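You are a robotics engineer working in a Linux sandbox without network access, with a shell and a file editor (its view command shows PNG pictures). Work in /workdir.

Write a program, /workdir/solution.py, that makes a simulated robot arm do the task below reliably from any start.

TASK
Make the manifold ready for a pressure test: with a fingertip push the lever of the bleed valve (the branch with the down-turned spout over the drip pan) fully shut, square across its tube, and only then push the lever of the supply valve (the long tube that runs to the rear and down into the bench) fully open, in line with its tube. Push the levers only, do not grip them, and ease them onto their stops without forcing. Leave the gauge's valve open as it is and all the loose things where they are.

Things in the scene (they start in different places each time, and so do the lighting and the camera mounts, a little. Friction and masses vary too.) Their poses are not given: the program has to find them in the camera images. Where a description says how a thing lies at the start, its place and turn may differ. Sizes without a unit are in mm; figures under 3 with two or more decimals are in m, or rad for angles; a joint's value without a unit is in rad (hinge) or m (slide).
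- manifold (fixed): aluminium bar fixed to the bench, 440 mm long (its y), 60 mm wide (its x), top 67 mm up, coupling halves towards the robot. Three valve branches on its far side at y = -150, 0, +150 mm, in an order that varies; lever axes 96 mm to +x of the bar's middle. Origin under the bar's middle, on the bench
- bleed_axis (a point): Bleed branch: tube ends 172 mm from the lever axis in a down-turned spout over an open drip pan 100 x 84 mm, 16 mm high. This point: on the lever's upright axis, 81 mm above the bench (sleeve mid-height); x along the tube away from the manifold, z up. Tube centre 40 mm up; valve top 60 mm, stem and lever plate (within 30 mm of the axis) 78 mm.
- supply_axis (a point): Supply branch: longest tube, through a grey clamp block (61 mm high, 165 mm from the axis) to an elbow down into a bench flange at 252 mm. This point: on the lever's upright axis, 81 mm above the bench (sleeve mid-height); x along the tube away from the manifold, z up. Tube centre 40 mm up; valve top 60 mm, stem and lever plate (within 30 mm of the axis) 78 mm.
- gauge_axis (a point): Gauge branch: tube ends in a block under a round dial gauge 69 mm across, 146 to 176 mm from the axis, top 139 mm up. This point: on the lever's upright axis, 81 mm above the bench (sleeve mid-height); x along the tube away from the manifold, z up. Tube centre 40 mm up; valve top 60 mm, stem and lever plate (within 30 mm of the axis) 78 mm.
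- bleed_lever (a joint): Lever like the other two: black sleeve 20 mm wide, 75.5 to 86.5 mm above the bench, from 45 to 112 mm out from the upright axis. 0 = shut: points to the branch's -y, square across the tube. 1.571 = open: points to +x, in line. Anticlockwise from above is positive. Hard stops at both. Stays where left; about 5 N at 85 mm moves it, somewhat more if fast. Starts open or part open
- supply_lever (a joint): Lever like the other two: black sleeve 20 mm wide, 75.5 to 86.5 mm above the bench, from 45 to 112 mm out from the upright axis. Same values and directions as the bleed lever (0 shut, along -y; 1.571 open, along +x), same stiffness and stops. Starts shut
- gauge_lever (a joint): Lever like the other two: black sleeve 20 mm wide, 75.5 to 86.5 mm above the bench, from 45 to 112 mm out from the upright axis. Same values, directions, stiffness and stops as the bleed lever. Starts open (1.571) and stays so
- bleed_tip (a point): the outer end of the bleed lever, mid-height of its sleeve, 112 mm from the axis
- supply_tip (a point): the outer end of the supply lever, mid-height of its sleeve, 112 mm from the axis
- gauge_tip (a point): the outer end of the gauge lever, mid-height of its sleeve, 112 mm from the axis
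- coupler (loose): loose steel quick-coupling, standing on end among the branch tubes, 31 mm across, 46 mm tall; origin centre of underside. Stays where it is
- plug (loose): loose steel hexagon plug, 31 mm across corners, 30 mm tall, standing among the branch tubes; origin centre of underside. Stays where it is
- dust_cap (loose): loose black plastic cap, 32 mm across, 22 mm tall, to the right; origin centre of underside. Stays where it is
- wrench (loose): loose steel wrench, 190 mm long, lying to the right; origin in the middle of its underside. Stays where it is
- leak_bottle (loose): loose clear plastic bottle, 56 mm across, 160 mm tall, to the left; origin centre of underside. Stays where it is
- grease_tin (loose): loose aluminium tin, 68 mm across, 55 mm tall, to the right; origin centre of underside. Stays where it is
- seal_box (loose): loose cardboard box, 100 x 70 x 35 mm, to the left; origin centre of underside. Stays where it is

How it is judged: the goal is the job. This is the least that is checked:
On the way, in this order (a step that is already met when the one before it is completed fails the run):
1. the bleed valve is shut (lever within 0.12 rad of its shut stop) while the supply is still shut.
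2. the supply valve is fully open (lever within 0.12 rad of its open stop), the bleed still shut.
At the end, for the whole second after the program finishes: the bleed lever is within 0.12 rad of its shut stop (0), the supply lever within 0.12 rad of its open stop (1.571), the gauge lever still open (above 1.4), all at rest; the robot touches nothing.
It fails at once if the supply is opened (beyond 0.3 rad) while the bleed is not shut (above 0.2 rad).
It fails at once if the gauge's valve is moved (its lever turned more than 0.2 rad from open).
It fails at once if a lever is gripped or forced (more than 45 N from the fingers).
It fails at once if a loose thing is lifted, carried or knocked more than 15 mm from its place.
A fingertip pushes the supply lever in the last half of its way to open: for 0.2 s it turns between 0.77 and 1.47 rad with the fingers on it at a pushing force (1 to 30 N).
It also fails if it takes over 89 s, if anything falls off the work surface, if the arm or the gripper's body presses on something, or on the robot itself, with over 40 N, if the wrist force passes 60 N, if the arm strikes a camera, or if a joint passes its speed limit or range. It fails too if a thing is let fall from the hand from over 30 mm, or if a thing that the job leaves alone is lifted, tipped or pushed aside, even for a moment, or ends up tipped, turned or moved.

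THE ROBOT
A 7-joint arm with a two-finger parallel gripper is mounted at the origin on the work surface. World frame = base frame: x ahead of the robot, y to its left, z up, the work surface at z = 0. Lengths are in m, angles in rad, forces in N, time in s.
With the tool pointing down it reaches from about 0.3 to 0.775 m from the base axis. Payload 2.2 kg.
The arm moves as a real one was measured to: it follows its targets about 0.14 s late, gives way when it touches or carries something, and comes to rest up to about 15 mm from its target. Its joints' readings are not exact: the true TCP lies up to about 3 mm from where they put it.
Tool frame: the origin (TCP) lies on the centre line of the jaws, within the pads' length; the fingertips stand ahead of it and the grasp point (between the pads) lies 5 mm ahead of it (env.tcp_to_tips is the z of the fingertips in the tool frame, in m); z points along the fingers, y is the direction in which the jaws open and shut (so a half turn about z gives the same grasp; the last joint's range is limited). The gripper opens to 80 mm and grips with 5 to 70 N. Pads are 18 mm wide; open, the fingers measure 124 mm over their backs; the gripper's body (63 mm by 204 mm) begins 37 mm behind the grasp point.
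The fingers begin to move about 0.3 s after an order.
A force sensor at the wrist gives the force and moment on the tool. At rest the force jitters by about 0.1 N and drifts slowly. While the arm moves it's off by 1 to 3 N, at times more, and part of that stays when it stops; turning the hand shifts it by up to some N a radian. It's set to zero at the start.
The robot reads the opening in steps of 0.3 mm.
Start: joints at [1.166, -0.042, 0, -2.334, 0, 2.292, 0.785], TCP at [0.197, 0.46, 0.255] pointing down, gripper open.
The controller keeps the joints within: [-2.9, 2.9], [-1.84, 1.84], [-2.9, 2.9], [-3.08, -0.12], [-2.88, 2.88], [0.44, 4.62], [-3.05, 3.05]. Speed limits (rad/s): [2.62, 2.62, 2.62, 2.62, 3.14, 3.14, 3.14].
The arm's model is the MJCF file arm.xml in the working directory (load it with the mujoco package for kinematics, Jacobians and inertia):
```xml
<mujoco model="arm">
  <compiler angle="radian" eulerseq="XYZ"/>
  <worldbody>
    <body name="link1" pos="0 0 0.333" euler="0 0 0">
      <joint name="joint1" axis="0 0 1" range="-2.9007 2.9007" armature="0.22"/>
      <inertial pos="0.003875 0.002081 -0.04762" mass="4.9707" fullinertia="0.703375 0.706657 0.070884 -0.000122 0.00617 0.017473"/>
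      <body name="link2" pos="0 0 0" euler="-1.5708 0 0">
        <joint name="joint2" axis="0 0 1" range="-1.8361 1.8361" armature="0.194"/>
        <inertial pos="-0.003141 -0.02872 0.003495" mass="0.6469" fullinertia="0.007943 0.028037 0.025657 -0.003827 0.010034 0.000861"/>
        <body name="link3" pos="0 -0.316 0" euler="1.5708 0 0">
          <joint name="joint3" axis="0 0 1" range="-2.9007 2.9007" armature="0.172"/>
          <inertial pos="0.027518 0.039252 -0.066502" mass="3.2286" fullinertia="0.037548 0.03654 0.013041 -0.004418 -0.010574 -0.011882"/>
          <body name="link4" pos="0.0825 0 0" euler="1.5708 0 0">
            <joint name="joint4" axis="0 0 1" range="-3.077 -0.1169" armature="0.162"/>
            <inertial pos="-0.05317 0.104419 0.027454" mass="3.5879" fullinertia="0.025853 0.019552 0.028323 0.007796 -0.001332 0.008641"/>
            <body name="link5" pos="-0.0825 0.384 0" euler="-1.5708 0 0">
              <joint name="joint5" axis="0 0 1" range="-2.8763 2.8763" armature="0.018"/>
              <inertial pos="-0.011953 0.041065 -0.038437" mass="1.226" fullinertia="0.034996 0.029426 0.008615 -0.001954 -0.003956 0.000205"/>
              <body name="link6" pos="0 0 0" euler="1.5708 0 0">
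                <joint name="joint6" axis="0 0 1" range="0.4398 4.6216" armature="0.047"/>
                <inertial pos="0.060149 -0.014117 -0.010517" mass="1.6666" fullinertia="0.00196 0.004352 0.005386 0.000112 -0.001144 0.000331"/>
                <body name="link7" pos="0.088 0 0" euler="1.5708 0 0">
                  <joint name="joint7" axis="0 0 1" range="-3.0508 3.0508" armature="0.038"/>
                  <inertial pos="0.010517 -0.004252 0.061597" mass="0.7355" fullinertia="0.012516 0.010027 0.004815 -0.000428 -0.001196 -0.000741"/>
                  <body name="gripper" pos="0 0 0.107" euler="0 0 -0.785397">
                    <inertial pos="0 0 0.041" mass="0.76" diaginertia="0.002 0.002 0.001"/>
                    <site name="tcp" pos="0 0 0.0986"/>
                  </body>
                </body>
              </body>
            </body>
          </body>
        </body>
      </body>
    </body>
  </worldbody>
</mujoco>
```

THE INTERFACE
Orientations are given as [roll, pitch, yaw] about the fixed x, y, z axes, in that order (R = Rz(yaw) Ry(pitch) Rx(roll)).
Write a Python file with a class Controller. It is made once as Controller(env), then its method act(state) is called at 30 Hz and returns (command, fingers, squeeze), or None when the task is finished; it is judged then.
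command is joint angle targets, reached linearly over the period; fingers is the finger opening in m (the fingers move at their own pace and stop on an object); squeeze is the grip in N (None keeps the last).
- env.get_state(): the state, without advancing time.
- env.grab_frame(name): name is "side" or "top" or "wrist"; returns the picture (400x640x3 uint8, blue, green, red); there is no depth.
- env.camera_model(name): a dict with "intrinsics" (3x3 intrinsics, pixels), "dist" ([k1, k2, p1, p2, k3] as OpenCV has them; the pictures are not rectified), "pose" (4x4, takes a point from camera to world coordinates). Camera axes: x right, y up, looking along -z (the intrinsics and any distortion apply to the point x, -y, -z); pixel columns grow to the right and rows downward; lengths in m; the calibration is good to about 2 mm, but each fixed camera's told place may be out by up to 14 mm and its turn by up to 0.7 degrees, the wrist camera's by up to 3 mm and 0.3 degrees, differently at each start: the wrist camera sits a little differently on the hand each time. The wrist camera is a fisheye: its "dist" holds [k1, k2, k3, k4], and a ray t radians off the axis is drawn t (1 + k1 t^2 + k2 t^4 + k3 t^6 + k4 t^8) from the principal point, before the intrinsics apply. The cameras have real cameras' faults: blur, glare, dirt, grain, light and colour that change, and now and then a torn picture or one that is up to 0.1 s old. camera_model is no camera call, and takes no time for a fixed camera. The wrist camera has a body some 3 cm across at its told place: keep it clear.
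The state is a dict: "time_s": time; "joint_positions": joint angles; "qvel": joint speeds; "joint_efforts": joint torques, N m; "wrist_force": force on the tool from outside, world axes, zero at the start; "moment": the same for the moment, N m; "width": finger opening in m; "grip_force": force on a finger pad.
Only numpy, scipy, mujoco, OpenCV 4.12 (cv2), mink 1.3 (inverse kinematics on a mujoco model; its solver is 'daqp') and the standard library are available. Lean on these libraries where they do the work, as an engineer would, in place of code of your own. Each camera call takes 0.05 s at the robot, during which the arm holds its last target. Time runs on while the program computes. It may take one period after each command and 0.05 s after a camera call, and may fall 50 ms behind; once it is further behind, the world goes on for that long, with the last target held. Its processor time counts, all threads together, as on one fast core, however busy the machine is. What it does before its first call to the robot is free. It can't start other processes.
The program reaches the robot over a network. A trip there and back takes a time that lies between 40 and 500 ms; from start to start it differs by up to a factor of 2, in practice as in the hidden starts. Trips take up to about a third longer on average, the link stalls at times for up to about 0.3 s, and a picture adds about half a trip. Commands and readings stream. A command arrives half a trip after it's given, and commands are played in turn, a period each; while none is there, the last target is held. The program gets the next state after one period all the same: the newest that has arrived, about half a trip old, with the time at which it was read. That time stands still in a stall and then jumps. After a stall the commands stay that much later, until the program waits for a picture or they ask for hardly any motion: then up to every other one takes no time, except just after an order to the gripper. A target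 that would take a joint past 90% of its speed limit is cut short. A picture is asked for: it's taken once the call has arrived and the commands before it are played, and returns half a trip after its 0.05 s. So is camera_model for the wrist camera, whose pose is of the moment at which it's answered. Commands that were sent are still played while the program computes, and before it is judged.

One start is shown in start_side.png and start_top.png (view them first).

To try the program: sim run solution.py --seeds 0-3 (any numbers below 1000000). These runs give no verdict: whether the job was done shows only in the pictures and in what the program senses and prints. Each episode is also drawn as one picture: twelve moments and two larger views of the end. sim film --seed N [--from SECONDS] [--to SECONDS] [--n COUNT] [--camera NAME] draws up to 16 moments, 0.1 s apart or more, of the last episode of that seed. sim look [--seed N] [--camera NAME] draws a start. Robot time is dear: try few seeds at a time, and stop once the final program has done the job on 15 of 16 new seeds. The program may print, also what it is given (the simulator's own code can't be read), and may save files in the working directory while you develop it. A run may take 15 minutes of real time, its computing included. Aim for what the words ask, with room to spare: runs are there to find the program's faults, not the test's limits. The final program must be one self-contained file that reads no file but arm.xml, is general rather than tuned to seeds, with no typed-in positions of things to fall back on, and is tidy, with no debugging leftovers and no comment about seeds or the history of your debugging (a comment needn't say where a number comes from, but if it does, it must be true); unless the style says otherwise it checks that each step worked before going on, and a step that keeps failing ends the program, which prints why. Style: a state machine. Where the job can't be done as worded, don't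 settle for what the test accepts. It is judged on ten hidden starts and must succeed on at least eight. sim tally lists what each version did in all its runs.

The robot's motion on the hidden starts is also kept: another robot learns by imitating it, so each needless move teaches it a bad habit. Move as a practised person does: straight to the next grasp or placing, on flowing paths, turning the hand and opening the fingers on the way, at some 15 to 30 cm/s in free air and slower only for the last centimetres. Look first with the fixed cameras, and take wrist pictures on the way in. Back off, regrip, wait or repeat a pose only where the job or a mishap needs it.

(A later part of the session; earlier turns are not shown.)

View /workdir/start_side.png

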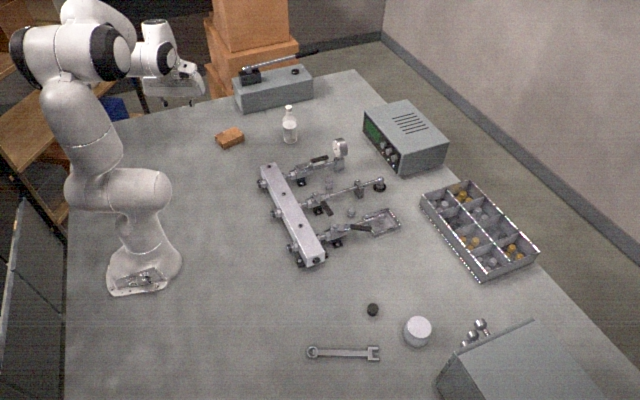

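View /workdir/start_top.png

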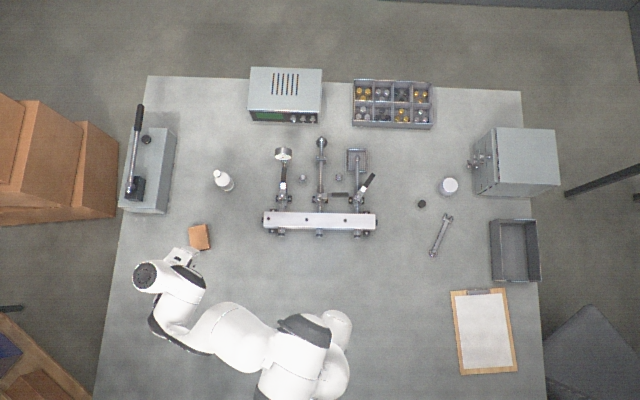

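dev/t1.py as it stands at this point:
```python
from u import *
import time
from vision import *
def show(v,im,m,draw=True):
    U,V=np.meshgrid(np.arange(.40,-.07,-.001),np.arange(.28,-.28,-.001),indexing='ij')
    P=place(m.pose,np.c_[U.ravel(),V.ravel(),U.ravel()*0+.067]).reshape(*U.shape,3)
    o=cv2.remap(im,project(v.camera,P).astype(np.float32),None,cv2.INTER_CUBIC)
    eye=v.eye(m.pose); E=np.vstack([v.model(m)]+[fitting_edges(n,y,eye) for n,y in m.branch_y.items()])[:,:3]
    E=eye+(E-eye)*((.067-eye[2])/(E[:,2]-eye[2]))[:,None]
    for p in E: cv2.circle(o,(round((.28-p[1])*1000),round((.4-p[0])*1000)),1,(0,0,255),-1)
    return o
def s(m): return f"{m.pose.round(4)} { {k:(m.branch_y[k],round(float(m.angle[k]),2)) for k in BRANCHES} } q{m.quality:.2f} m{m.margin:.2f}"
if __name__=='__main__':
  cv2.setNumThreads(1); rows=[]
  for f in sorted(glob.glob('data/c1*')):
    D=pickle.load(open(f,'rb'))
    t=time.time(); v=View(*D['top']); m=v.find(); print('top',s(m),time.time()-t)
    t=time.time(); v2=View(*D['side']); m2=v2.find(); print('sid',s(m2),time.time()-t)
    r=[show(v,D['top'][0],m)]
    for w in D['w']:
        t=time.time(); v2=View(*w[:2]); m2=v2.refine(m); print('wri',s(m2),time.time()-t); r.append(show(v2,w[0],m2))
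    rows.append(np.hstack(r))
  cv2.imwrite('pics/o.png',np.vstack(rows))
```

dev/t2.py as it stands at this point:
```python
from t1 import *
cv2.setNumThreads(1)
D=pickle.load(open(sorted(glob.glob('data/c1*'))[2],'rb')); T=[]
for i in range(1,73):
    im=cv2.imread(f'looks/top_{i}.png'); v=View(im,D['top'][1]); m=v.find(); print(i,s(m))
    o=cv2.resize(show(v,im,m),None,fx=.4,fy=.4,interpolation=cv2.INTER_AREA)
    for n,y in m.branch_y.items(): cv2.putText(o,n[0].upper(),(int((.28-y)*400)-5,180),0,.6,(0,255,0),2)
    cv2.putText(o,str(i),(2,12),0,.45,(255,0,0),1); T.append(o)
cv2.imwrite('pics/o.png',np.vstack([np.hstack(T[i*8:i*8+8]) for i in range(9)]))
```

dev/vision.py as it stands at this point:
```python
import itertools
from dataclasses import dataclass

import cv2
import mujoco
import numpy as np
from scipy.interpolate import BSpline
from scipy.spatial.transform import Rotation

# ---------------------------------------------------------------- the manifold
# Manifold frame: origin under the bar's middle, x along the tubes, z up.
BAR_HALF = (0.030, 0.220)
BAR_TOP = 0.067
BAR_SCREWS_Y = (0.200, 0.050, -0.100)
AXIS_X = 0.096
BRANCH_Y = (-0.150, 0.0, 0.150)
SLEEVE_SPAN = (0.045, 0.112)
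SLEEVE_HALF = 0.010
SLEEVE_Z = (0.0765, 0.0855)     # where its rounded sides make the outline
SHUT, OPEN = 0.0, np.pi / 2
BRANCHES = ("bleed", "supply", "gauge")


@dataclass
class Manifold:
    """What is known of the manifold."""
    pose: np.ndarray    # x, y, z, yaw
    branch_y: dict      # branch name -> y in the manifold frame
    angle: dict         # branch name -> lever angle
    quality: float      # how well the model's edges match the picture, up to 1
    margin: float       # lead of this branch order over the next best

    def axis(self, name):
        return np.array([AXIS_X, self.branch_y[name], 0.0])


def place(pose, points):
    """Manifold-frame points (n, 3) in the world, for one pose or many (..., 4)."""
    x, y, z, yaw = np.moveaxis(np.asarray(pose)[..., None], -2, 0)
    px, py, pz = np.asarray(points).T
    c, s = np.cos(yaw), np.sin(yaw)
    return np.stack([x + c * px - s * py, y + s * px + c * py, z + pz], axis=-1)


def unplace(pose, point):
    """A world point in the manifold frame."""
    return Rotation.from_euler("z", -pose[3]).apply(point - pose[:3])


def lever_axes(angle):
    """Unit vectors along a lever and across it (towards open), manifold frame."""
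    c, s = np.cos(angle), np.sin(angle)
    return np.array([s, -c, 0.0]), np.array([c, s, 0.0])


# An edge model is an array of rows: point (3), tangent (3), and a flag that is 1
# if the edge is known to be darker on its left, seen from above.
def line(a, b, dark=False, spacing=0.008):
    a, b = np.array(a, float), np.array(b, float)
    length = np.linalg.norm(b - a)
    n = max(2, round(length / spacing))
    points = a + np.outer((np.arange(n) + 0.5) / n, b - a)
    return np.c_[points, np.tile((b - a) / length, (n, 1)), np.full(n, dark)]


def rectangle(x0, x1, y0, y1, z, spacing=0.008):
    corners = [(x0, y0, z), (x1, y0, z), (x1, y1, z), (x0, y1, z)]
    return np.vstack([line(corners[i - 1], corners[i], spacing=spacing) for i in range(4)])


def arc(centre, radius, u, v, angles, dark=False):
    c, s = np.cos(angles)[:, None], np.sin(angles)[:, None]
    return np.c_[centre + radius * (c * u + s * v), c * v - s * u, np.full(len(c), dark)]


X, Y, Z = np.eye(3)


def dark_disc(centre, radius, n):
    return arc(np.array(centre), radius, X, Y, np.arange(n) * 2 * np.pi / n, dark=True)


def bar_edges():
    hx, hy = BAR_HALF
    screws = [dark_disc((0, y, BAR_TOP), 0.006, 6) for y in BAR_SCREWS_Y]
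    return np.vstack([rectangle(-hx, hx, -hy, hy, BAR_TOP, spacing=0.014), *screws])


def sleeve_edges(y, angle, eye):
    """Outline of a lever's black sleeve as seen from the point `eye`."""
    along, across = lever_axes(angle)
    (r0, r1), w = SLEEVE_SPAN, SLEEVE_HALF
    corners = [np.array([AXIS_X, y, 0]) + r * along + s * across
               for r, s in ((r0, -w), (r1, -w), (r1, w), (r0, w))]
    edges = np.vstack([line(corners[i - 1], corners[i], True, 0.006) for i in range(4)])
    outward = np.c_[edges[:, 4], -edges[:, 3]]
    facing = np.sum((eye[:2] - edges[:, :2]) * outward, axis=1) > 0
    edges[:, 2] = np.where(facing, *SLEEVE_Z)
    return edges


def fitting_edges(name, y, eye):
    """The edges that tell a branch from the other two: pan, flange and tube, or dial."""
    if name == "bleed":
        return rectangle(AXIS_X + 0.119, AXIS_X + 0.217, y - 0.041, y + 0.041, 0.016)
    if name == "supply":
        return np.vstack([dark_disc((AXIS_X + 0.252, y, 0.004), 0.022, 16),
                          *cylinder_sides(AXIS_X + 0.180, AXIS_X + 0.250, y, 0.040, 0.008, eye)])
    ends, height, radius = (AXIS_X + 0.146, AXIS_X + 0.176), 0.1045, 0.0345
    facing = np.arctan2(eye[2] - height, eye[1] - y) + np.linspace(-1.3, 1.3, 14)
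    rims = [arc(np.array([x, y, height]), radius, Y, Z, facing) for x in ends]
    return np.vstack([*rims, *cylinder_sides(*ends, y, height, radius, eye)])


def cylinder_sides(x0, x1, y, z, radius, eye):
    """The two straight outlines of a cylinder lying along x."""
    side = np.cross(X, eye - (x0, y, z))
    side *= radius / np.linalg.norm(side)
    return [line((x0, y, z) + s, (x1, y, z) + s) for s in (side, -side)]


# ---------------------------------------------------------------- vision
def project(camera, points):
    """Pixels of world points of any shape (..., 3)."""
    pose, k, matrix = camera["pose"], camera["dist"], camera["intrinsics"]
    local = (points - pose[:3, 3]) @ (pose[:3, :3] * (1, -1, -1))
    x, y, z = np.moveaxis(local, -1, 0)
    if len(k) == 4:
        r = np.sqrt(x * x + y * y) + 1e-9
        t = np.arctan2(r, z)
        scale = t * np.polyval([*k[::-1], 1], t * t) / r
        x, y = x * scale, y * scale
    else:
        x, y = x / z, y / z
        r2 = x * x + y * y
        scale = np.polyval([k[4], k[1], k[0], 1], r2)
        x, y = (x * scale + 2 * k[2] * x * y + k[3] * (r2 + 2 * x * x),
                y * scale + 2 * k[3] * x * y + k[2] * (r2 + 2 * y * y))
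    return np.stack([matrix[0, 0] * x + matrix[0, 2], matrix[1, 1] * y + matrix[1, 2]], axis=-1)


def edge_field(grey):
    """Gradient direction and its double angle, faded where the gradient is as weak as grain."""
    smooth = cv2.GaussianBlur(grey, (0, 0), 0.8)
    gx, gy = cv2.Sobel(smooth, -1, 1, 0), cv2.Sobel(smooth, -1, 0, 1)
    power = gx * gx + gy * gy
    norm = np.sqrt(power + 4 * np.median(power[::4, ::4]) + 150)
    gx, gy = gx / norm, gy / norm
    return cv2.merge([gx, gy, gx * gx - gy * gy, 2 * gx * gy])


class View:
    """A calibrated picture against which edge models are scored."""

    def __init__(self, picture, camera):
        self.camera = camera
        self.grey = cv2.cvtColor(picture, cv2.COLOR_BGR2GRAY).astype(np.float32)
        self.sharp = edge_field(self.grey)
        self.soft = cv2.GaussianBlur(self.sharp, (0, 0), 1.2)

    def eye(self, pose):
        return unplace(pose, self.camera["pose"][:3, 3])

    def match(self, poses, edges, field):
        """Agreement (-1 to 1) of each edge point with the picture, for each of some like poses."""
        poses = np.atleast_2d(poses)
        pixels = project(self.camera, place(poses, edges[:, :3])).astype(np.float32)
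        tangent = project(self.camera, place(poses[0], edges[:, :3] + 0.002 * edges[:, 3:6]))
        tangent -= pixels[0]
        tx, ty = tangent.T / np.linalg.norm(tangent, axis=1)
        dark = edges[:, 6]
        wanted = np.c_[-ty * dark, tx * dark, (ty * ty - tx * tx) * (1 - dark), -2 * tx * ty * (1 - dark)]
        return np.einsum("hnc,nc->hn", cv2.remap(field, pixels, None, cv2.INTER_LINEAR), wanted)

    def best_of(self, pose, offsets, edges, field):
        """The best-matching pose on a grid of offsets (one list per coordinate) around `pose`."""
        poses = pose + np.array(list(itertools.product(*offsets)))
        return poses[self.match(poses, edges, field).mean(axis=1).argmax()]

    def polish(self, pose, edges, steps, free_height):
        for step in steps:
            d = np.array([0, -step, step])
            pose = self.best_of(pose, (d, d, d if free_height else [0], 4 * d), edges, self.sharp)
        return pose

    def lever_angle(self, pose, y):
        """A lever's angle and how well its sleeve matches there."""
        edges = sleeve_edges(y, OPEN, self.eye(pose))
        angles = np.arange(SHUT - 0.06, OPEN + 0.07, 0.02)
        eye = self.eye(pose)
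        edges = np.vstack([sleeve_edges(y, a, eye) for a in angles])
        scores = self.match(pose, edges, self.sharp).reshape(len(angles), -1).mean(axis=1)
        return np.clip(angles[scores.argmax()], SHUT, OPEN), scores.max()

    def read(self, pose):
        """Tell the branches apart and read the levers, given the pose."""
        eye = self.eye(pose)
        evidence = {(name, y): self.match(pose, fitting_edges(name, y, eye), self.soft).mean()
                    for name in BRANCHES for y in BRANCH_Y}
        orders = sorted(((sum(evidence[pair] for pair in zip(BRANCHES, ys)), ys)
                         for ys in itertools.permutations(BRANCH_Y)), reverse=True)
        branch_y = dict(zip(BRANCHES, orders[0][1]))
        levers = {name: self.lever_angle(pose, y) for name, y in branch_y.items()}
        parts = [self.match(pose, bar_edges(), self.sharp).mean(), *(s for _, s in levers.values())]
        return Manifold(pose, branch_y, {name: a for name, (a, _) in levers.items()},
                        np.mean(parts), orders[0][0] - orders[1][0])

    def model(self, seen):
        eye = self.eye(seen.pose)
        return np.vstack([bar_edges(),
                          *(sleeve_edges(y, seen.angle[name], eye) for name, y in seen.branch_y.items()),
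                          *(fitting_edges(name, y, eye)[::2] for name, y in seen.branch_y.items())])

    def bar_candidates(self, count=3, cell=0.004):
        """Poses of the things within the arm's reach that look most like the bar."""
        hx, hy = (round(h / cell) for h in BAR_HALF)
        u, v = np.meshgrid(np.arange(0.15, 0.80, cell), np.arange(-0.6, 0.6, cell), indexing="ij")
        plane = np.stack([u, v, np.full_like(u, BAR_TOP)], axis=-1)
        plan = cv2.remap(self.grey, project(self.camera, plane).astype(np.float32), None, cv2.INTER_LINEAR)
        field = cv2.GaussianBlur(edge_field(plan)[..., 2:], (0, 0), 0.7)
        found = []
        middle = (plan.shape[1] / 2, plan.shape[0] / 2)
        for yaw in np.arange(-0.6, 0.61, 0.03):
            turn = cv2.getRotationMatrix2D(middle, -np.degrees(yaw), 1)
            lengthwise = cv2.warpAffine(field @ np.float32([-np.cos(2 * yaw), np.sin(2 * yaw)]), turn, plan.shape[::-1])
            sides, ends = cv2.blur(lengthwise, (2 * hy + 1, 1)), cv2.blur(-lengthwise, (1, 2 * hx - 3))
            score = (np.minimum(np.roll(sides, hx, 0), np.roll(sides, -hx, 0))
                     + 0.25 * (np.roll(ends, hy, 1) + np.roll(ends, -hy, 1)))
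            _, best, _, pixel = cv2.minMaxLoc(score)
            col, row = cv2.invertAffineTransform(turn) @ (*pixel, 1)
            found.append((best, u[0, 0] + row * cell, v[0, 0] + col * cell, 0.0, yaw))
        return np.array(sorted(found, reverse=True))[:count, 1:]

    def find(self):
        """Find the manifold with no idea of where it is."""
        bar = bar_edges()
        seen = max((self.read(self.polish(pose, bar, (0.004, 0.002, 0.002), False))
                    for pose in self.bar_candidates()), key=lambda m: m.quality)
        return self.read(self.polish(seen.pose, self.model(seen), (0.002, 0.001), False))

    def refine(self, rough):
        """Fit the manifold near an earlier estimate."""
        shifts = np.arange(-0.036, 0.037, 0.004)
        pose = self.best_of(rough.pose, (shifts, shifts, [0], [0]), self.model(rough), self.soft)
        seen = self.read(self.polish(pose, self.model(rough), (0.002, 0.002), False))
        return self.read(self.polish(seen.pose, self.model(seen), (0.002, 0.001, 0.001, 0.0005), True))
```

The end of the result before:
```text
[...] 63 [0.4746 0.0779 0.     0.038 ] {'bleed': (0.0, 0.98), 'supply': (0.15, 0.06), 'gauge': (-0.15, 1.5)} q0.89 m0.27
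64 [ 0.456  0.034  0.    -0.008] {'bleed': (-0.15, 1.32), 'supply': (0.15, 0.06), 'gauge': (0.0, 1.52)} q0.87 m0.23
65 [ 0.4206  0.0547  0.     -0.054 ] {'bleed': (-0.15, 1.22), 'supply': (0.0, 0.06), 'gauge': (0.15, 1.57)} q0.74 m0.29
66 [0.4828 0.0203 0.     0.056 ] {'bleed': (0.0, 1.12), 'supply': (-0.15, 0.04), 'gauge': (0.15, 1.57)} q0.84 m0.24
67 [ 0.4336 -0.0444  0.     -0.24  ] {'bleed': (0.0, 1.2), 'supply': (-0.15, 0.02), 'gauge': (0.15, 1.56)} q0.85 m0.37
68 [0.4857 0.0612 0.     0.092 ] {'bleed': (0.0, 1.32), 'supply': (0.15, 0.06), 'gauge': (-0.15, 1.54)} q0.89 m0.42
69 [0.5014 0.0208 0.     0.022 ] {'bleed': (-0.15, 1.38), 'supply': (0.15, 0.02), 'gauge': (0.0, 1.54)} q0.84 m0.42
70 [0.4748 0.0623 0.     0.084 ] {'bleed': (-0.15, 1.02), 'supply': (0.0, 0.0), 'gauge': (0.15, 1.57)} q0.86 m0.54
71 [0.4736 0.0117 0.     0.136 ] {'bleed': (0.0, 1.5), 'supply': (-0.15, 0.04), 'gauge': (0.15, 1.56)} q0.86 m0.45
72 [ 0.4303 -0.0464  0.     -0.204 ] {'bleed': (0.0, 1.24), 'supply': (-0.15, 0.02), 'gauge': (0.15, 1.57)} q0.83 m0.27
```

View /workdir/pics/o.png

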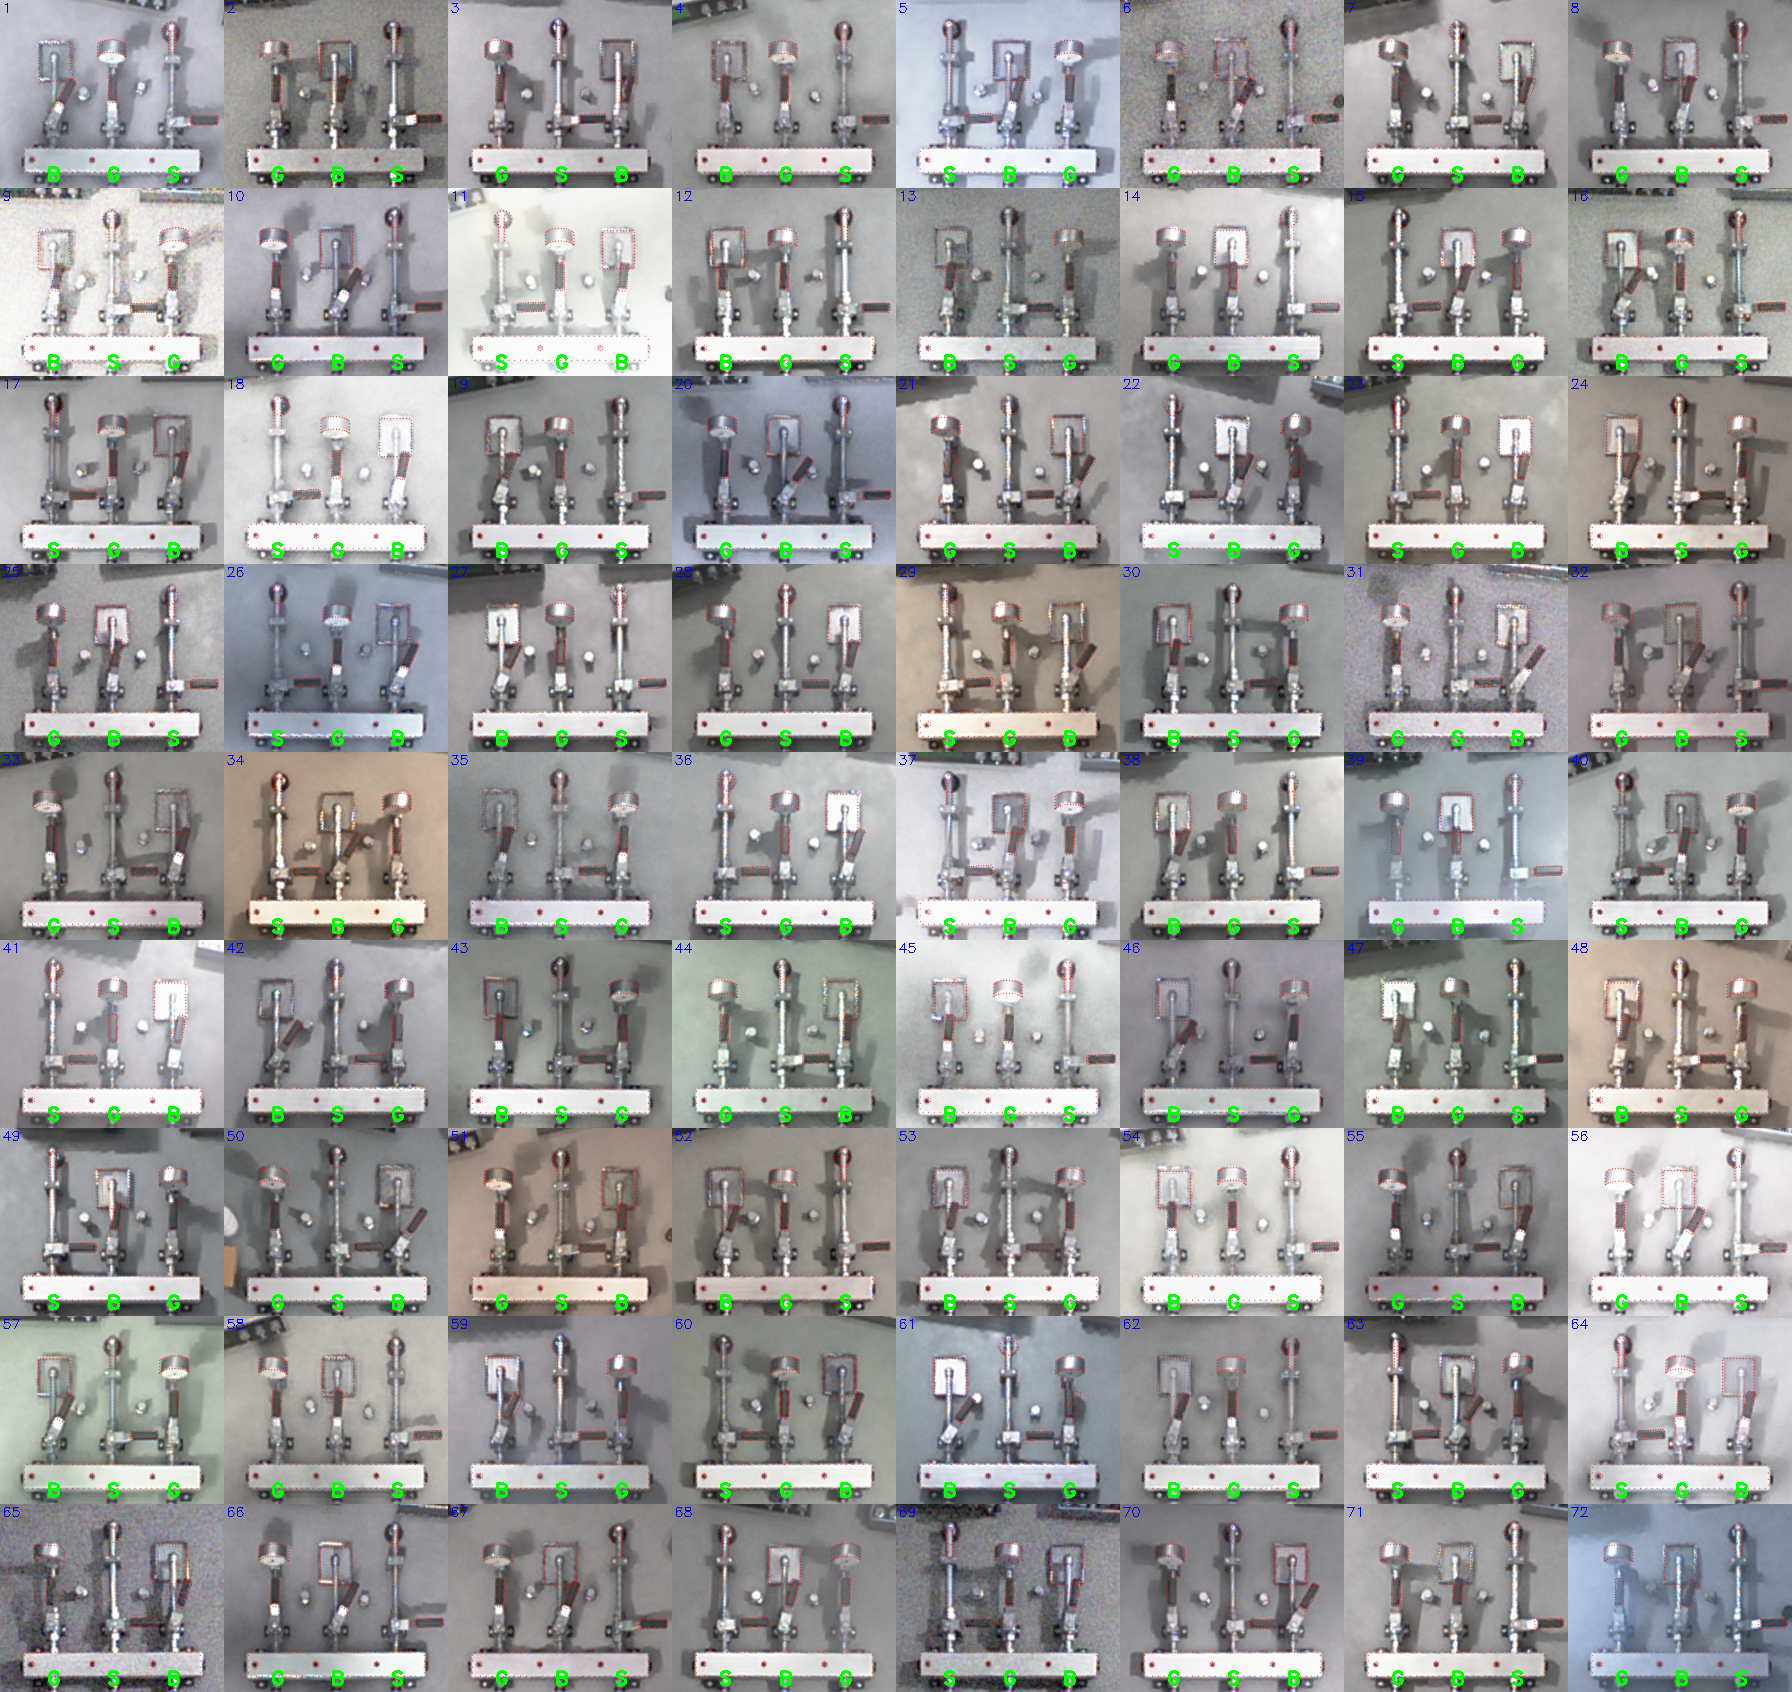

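```bash
cd /workdir; cat > dev/t3.py <<'E'
from t1 import *
cv2.setNumThreads(1)
D=pickle.load(open(sorted(glob.glob('data/c1*'))[2],'rb')); T=[]
for i in range(1,73):
    im=cv2.imread(f'looks/top_{i}.png'); v=View(im,D['top'][1]); m=v.find()
    U,V=np.meshgrid(np.arange(.36,-.07,-.0025),np.arange(.6,.1,-.0025),indexing='ij')
    P=place(m.pose,np.c_[U.ravel(),V.ravel(),U.ravel()*0+.14]).reshape(*U.shape,3)
    o=cv2.remap(im,project(v.camera,P).astype(np.float32),None,cv2.INTER_CUBIC)
    f=lambda x,y:(round((.6-y)*400),round((.36-x)*400))
    cv2.rectangle(o,f(.181+.032,.185+.102),f(.181-.032,.185-.102),(0,0,255),1)
    cv2.putText(o,f"{i} {[n for n,y in m.branch_y.items() if y>.1][0]}",(2,12),0,.45,(255,0,0),1); T.append(o)
cv2.imwrite('pics/o.png',np.vstack([np.hstack(T[i*9:i*9+9]) for i in range(8)]))
E
OMP_NUM_THREADS=1 python dev/t3.py
```

View /workdir/pics/o.png

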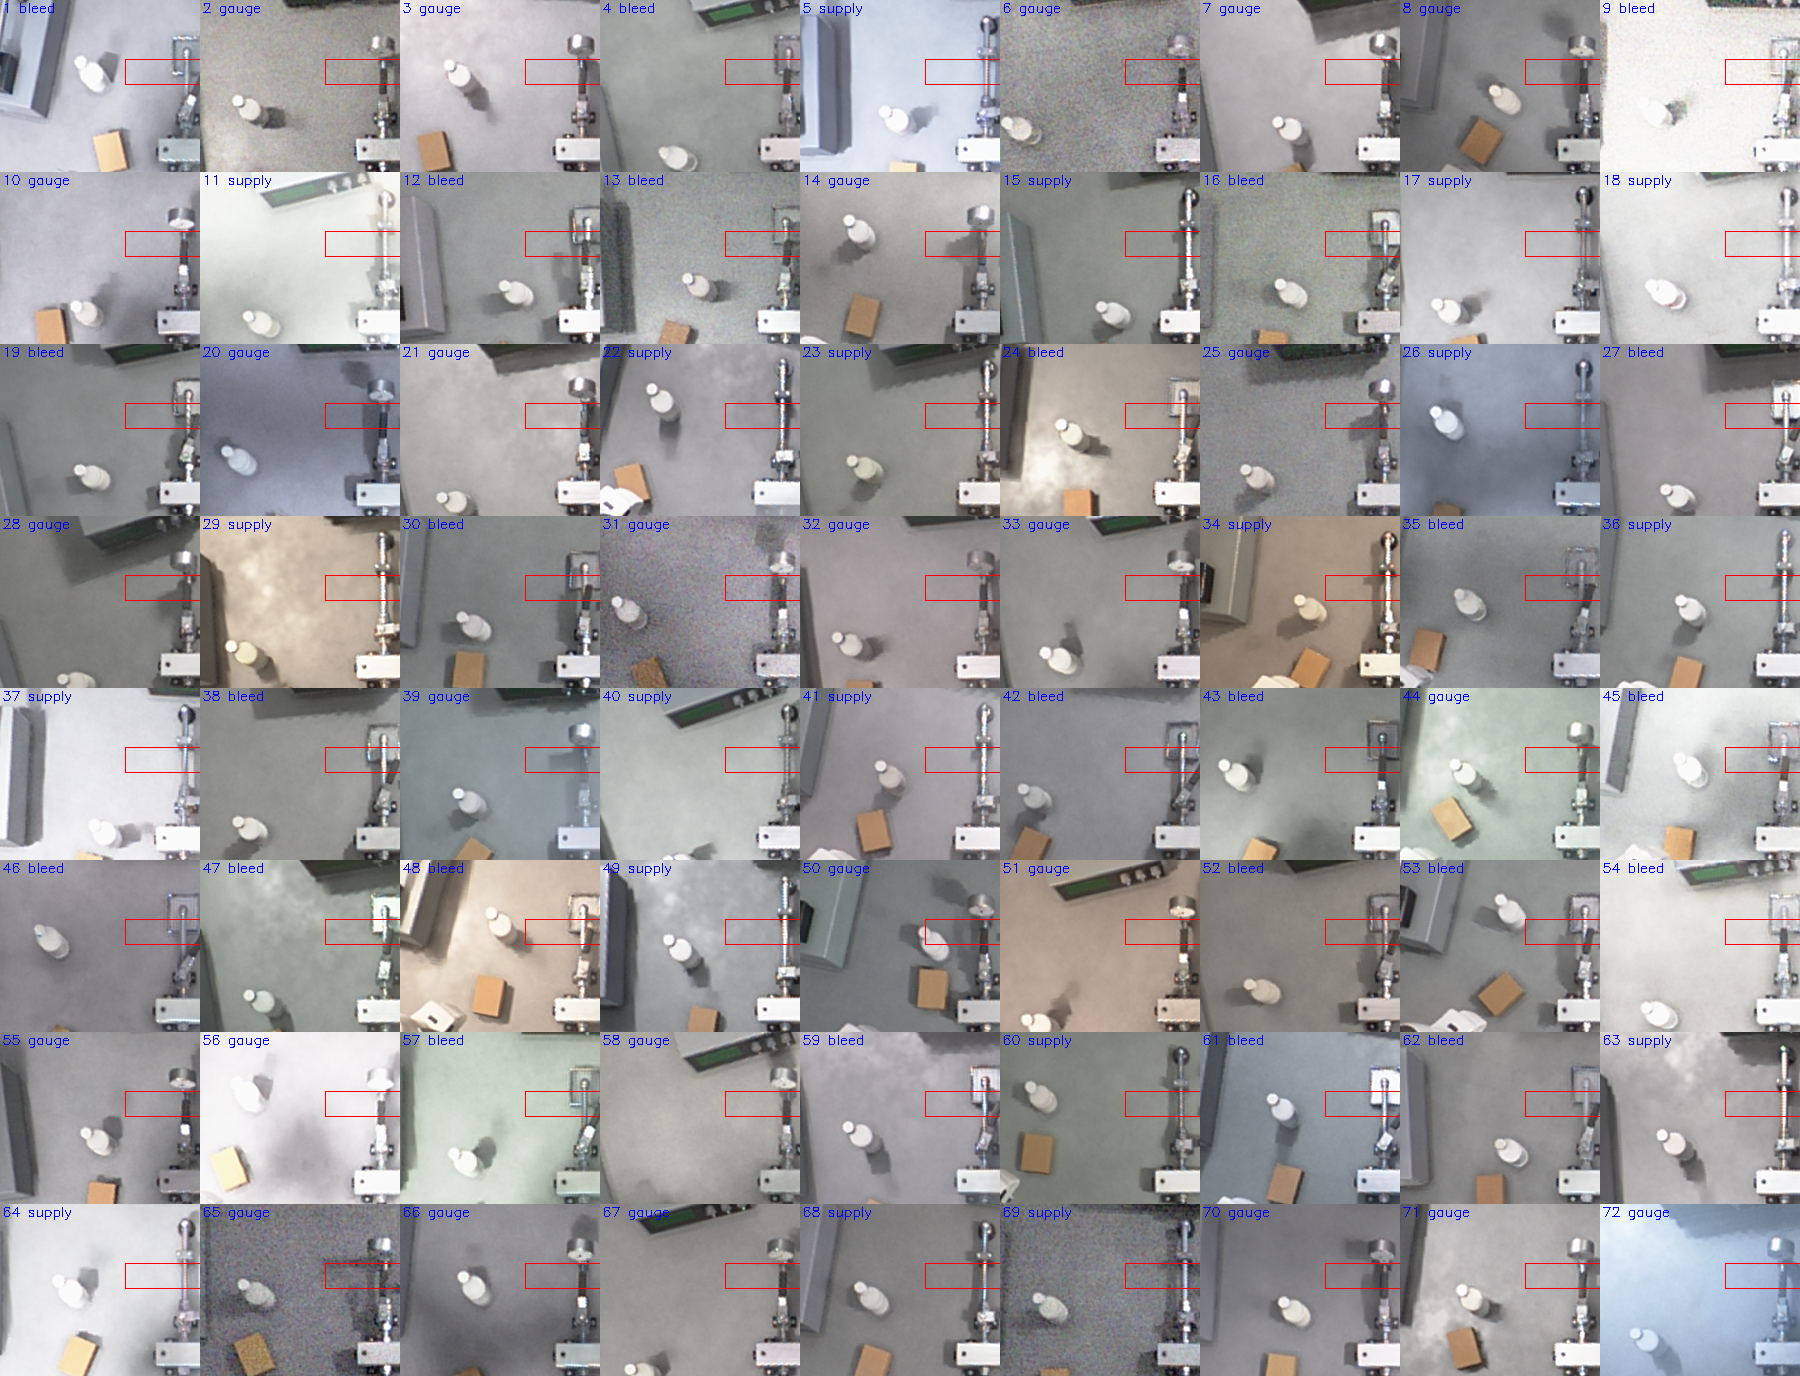

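```bash
cd /workdir; cat > dev/build.py <<'E'
v=open('dev/vision.py').read()
v=v[v.index('# ---------------------------------------------------------------- the manifold'):]
v=v.replace("        edges = sleeve_edges(y, OPEN, self.eye(pose))\n","")
head='''"""Shut the bleed valve, then open the supply valve, by pushing their levers with a fingertip.

An edge model of the manifold is fitted to a fixed camera's picture, and again to a wrist
picture on the way in. The closed fingers then sweep each lever round to its stop, which is
recognised by feel. A last wrist picture checks the result.
"""
import itertools
from collections import Counter
from dataclasses import dataclass
from enum import Enum, auto

import cv2
import mink
import mujoco
import numpy as np
from scipy.spatial.transform import Rotation

cv2.setNumThreads(1)

'''
ctl='''

# ---------------------------------------------------------------- motion
PERIOD = 1 / 30
FREE_SPEED = 0.27
NEAR_SPEED = 0.10       # dipping in beside a lever, and sweeping it
SEAT_SPEED = 0.022      # easing it onto its stop
ACCELERATION = 0.6


class Arm:
    """Kinematics of the fingertips, with the hand pointing down."""

    def __init__(self, tcp_to_tips):
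        self.tips = tcp_to_tips
        self.model = mujoco.MjModel.from_xml_path("arm.xml")
        self.sensed = mink.Configuration(self.model)
        self.target = mink.Configuration(self.model)
        self.reach = mink.FrameTask("tcp", "site", position_cost=1.0, orientation_cost=0.5)
        self.posture = mink.PostureTask(self.model, cost=0.002)
        self.limits = [mink.ConfigurationLimit(self.model)]

    def start_at(self, joints):
        self.target.update(joints)
        self.posture.set_target(joints)

    def tool_pose(self, joints):
        self.sensed.update(joints)
        return self.sensed.get_transform_frame_to_world("tcp", "site").as_matrix()

    def tip(self, joints):
        return (self.tool_pose(joints) @ (0, 0, self.tips, 1))[:3]

    def solve(self, tip, yaw):
        turn = mink.SO3.from_rpy_radians(np.pi, 0, yaw)
        self.reach.set_target(mink.SE3.from_rotation_and_translation(turn, tip + self.tips * Z))
        for _ in range(2):
            step = mink.solve_ik(self.target, [self.reach, self.posture], 1.0, "daqp", 1e-6, limits=self.limits)
            self.target.integrate_inplace(step, 1.0)
        return self.target.q


def rounded(corners, radii):
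    """Dense points along a polyline whose inner corners are rounded off."""
    corners = np.asarray(corners)
    t = np.linspace(0, 1, 25)[:, None]
    points = [corners[:1]]
    for before, corner, after, radius in zip(corners, corners[1:], corners[2:], radii):
        a, b = (corner + (p - corner) * min(0.7, radius / (np.linalg.norm(p - corner) + 1e-9))
                for p in (before, after))
        points.append((1 - t) ** 2 * a + 2 * t * (1 - t) * corner + t * t * b)
    return np.vstack([*points, corners[-1:]])


def timed(path, speed_limit, end_speed=0.0):
    """One point per period along a path, from rest. `speed_limit` maps points to speeds."""
    distance = np.r_[0, np.cumsum(np.linalg.norm(np.diff(path, axis=0), axis=1))]
    s, ds = np.linspace(0, distance[-1], max(5, round(distance[-1] / 0.002)), retstep=True)
    points = np.column_stack([np.interp(s, distance, c) for c in path.T])
    curvature = np.linalg.norm(np.gradient(np.gradient(points, ds, axis=0), ds, axis=0), axis=1)
    speed = np.minimum(speed_limit(points), np.sqrt(ACCELERATION / (curvature + 1e-6)))
    speed[0], speed[-1] = 0.0, end_speed
    gain = 2 * ACCELERATION * s
    squared = np.minimum(np.minimum.accumulate(speed ** 2 - gain) + gain,
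                         np.minimum.accumulate((speed ** 2 + gain)[::-1])[::-1] - gain)
    speed = np.sqrt(squared.clip(0))
    time = np.r_[0, np.cumsum(2 * ds / (speed[1:] + speed[:-1]))]
    ticks = np.linspace(0, time[-1], int(np.ceil(time[-1] / PERIOD)) + 1)[1:]
    return np.column_stack([np.interp(ticks, time, c) for c in points.T])


# ---------------------------------------------------------------- the job
GOAL = {"bleed": SHUT, "supply": OPEN}
PUSH_RADIUS = 0.085
PUSH_HEIGHT = 0.069     # fingertips: below the sleeve, above the tubes and the loose things
CLEAR_HEIGHT = 0.122    # fingertips: well above the levers
VIEW_HEIGHT = 0.200     # fingertips: above the bottle, all three branches in the wrist's view
FINGER_HALF = np.array([0.009, 0.010])  # the closed fingertips, along the manifold's x and y
ENTRY_GAP = 0.013       # between finger and sleeve when dipping in
EXIT_GAP = 0.007
SQUEEZE = 20.0

MAX_LEAD = 0.030        # how far the target may pass the stop; the arm's give turns this into force
STOP_RISE = 3.0         # force over the lever's drag that shows the stop
STOP_WINDOW = 0.008     # how near its expected place the stop must be felt
FORCE_LIMIT = 24.0

MIN_QUALITY = 0.55
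MIN_MARGIN = 0.15
SEEN_TOLERANCE = 0.10   # a lever seen this near its stop is on it
MAX_LOOKS = 4
MAX_PUSHES = 3


class Stroke:
    """The fingertip's way round one lever, in the manifold frame."""

    def __init__(self, manifold, name):
        self.axis = manifold.axis(name) + PUSH_HEIGHT * Z
        self.start, self.goal = manifold.angle[name], GOAL[name]
        self.sense = 1 if self.goal == OPEN else -1
        self.entry = self.contact(self.start) - ENTRY_GAP * self.heading(self.start)
        self.stop = self.contact(self.goal)
        self.onto_stop = self.heading(self.goal)

    def heading(self, angle):
        return self.sense * lever_axes(angle)[1]

    def contact(self, angle):
        """Where the fingertip's centre is when it touches the lever at this angle."""
        along, across = lever_axes(angle)
        offset = SLEEVE_HALF + np.linalg.norm(FINGER_HALF * across[:2])
        return self.axis + PUSH_RADIUS * along - offset * self.heading(angle)

    def sweep(self):
        return np.array([self.contact(a) for a in np.linspace(self.start, self.goal, 60)])

    def past_stop(self, point):
        return (point - self.stop) @ self.onto_stop


class State(Enum):
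    LOCATE = auto()     # find the manifold with the fixed cameras
    HOVER = auto()      # go to where the wrist camera sees the levers
    INSPECT = auto()    # fit the manifold to a wrist picture and choose what is left to do
    SWEEP = auto()      # dip in beside the lever and push it round
    SEAT = auto()       # ease it onto its stop
    DONE = auto()


class Controller:
    """Each state is a generator that yields joint targets and returns the next state."""

    def __init__(self, env):
        self.env = env
        self.arm = Arm(env.tcp_to_tips)
        self.state = None           # the robot's newest readings
        self.tip = self.yaw = None  # the last target, world frame
        self.hand_eye = None
        self.manifold = None
        self.lever = "bleed"
        self.stroke = None          # set while the finger is down at a lever
        self.rest_force = None
        self.drag = []
        self.pushes = Counter()
        self.machine = self.run()

    def act(self, state):
        self.state = state
        joints = next(self.machine, None)
        return None if joints is None else (joints, 0.0, SQUEEZE)

    def run(self):
        handlers = {State.LOCATE: self.locate, State.HOVER: self.hover, State.INSPECT: self.inspect,
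                    State.SWEEP: self.sweep, State.SEAT: self.seat}
        state = State.LOCATE
        while state is not State.DONE:
            state = yield from handlers[state]()

    # ---- states
    def locate(self):
        joints = self.state["joint_positions"]
        tool = self.arm.tool_pose(joints)
        self.arm.start_at(joints)
        self.tip, self.yaw = self.arm.tip(joints), np.arctan2(tool[1, 0], tool[0, 0])
        self.wrist_camera = self.env.camera_model("wrist")
        self.hand_eye = np.linalg.inv(tool) @ self.wrist_camera["pose"]
        for name in ("top", "side") * MAX_LOOKS:
            seen = View(self.env.grab_frame(name), self.env.camera_model(name)).find()
            if seen.trusted():
                self.manifold = seen
                return State.HOVER
            yield from self.hold(PERIOD)
        return self.give_up("the fixed cameras do not show the manifold clearly")

    def hover(self):
        spot = np.array([AXIS_X + 0.015, 0.7 * self.manifold.branch_y[self.lever], VIEW_HEIGHT])
        corners, radii = self.way_out()
        path = timed(rounded([*corners, spot], radii), self.speed_limit)
        for _ in self.follow(path, self.manifold.pose[3]):
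            yield _
        self.stroke = None
        return State.INSPECT

    def inspect(self):
        for _ in range(MAX_LOOKS):
            yield from self.hold(0.25)
            picture = self.env.grab_frame("wrist")
            self.state = self.env.get_state()
            pose = self.arm.tool_pose(self.state["joint_positions"]) @ self.hand_eye
            seen = View(picture, {**self.wrist_camera, "pose": pose}).refine(self.manifold)
            if seen.trusted():
                break
        else:
            return self.give_up("the wrist camera does not show the manifold clearly")
        self.manifold, self.rest_force = seen, self.state["wrist_force"]
        print("levers seen at", ", ".join(f"{name} {angle:.2f}" for name, angle in seen.angle.items()))
        for name, goal in GOAL.items():
            if abs(seen.angle[name] - goal) > SEEN_TOLERANCE:
                self.lever = name
                return State.SWEEP
        print("done: bleed shut, supply open")
        return State.DONE

    def sweep(self):
        self.pushes[self.lever] += 1
        if self.pushes[self.lever] > MAX_PUSHES:
            return self.give_up(f"the {self.lever} lever will not go onto its stop")
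        corners, radii = self.way_out()
        stroke = self.stroke = Stroke(self.manifold, self.lever)
        above = np.r_[stroke.entry[:2], CLEAR_HEIGHT]
        turn = stroke.sweep()
        way_in = rounded([*corners, above, stroke.entry, turn[0]], [*radii, 0.035, 0.009])
        self.drag = []
        for joints in self.follow(timed(np.vstack([way_in[:-1], turn]), self.speed_limit, SEAT_SPEED)):
            yield joints
            tip, force = self.feel()
            if np.linalg.norm(force) > FORCE_LIMIT:
                print(f"{self.lever}: blocked on the way")
                return State.HOVER
        return State.SEAT

    def seat(self):
        stroke = self.stroke
        for lead in np.arange(0, 0.024, SEAT_SPEED * PERIOD):
            yield self.move_to(stroke.stop + lead * stroke.onto_stop)
        yield from self.hold(0.6)
        if self.lever == "bleed":
            self.lever = "supply"
            return State.SWEEP
        return State.HOVER

    # ---- helpers
    @staticmethod
    def give_up(reason):
        print("giving up:", reason)
        return State.DONE

    def feel(self):
        """The fingertip's place, and the force it exerts, in the manifold frame."""
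        pose = self.manifold.pose
        force = Rotation.from_euler("z", -pose[3]).apply(self.rest_force - self.state["wrist_force"])
        return unplace(pose, self.arm.tip(self.state["joint_positions"])), force

    def way_out(self):
        """First corners and radii of any path: let go of the lever, if at one, and rise clear."""
        here = unplace(self.manifold.pose, self.tip)
        if self.stroke is None:
            return [here], []
        free = self.stroke.stop - EXIT_GAP * self.stroke.onto_stop
        return [here, free, np.r_[free[:2], CLEAR_HEIGHT]], [0.010, 0.035]

    @staticmethod
    def speed_limit(points):
        return np.interp(points[:, 2], (PUSH_HEIGHT + 0.02, CLEAR_HEIGHT), (NEAR_SPEED, FREE_SPEED))

    def move_to(self, point):
        self.tip = place(self.manifold.pose, [point])[0]
        return self.arm.solve(self.tip, self.yaw)

    def follow(self, path, yaw=None):
        first = self.yaw
        yaw = self.manifold.pose[3]
        for u, point in zip(np.linspace(0, 1, len(path)), path):
            self.yaw = first + (yaw - first) * u * u * (3 - 2 * u)
            yield self.move_to(point)

    def hold(self, seconds):
        for _ in range(round(seconds / PERIOD)):
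            yield self.arm.target.q
'''
v=v.replace('''        return np.array([AXIS_X, self.branch_y[name], 0.0])
''','''        return np.array([AXIS_X, self.branch_y[name], 0.0])

    def trusted(self):
        return self.quality > MIN_QUALITY and self.margin > MIN_MARGIN
''')
open('solution.py','w').write(head+v+ctl)
E
python dev/build.py
cat > dev/tail.py <<'E'


import pickle, time
_C = Controller
class _Env:
    def __init__(s, e): s.e=e; s.pics=[]; s.tcp_to_tips=e.tcp_to_tips
    def get_state(s): return s.e.get_state()
    def camera_model(s,n): return s.e.camera_model(n)
    def grab_frame(s,n): return s.e.grab_frame(n)
_V=View; _pics=[]
class View(_V):
    def __init__(s,p,c): _V.__init__(s,p,c); _pics.append([p,c,None])
    def find(s): m=_V.find(s); _pics[-1][2]=m.__dict__; print('find',m.pose.round(4),m.branch_y,round(m.quality,2),round(m.margin,2)); return m
    def refine(s,r): m=_V.refine(s,r); _pics[-1][2]=m.__dict__; print('refine',m.pose.round(4),round(m.quality,2),round(m.margin,2)); return m
class Controller(_C):
    def __init__(s, env): _C.__init__(s, env); s.log=[]; _pics.clear()
    def act(s, st):
        r=_C.act(s, st)
        k=s.stroke
        s.log.append(dict(st=st,q=None if r is None else r[0],cmd=s.tip,tip=s.arm.tip(st['joint_positions']),T=s.arm.tool_pose(st['joint_positions']),pose=s.manifold.pose if s.manifold else None,lever=s.lever,
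            stroke=None if k is None else dict(k.__dict__),rest=s.rest_force))
        if r is None:
            f='/workdir/data/r_%d.pkl'%time.time_ns(); print(f); pickle.dump(dict(log=s.log,pics=_pics),open(f,'wb'))
        return r
E
cat solution.py dev/tail.py > dev/logged.py; sim run dev/logged.py --seeds 1-2; python -c "import matplotlib"
```

```text
seed 1: ran (37.88 s, 0.51 s of it while the program computed)
  peaks (forces smoothed over 0.04 s; joint_speed as a share of its limit): {'wrist_N': 15.98, 'joint_speed': 0.29}
  printed:
    find [0.4431 0.1379 0.     0.188 ] {'bleed': 0.15, 'supply': -0.15, 'gauge': 0.0} 0.87 0.41
    refine [ 0.4556  0.1224 -0.004   0.18  ] 0.81 0.6
    levers seen at bleed 1.06, supply 0.00, gauge 1.56
    refine [ 0.4531  0.1199 -0.0065  0.19  ] 0.67 0.71
    levers seen at bleed 0.44, supply 1.56, gauge 1.56
    refine [ 0.4526  0.1219 -0.0065  0.182 ] 0.7 0.77
    levers seen at bleed 0.42, supply 1.56, gauge 1.54
    refine [ 0.4536  0.1219 -0.0065  0.184 ] 0.69 0.81
    levers seen at bleed 0.42, supply 1.56, gauge 1.54
    giving up: the bleed lever will not go onto its stop
    /workdir/data/r_1799221002977472594.pkl
seed 2: ran (17.74 s, 0.35 s of it while the program computed)
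  peaks (forces smoothed over 0.04 s; joint_speed as a share of its limit): {'wrist_N': 14.28, 'joint_speed': 0.27}
  printed:
    find [ 0.4507 -0.0218  0.     -0.118 ] {'bleed': 0.0, 'supply': -0.15, 'gauge': 0.15} 0.85 0.26
    refine [ 0.4352 -0.0238 -0.0045 -0.108 ] 0.72 0.78
    levers seen at bleed 1.40, supply 0.00, gauge 1.57
    refine [ 0.4327 -0.0213 -0.008  -0.118 ] 0.74 0.99
    levers seen at bleed 0.00, supply 1.57, gauge 1.57
    done: bleed shut, supply open
    /workdir/data/r_1799220972074970675.pkl
seed 1 drawn, picture: /workdir/pics/film_7_1.png
seed 2 drawn, picture: /workdir/pics/film_7_2.png
2 run
Traceback (most recent call last):
  File "<string>", line 1, in <module>
    import matplotlib
ModuleNotFoundError: No module named 'matplotlib'
```

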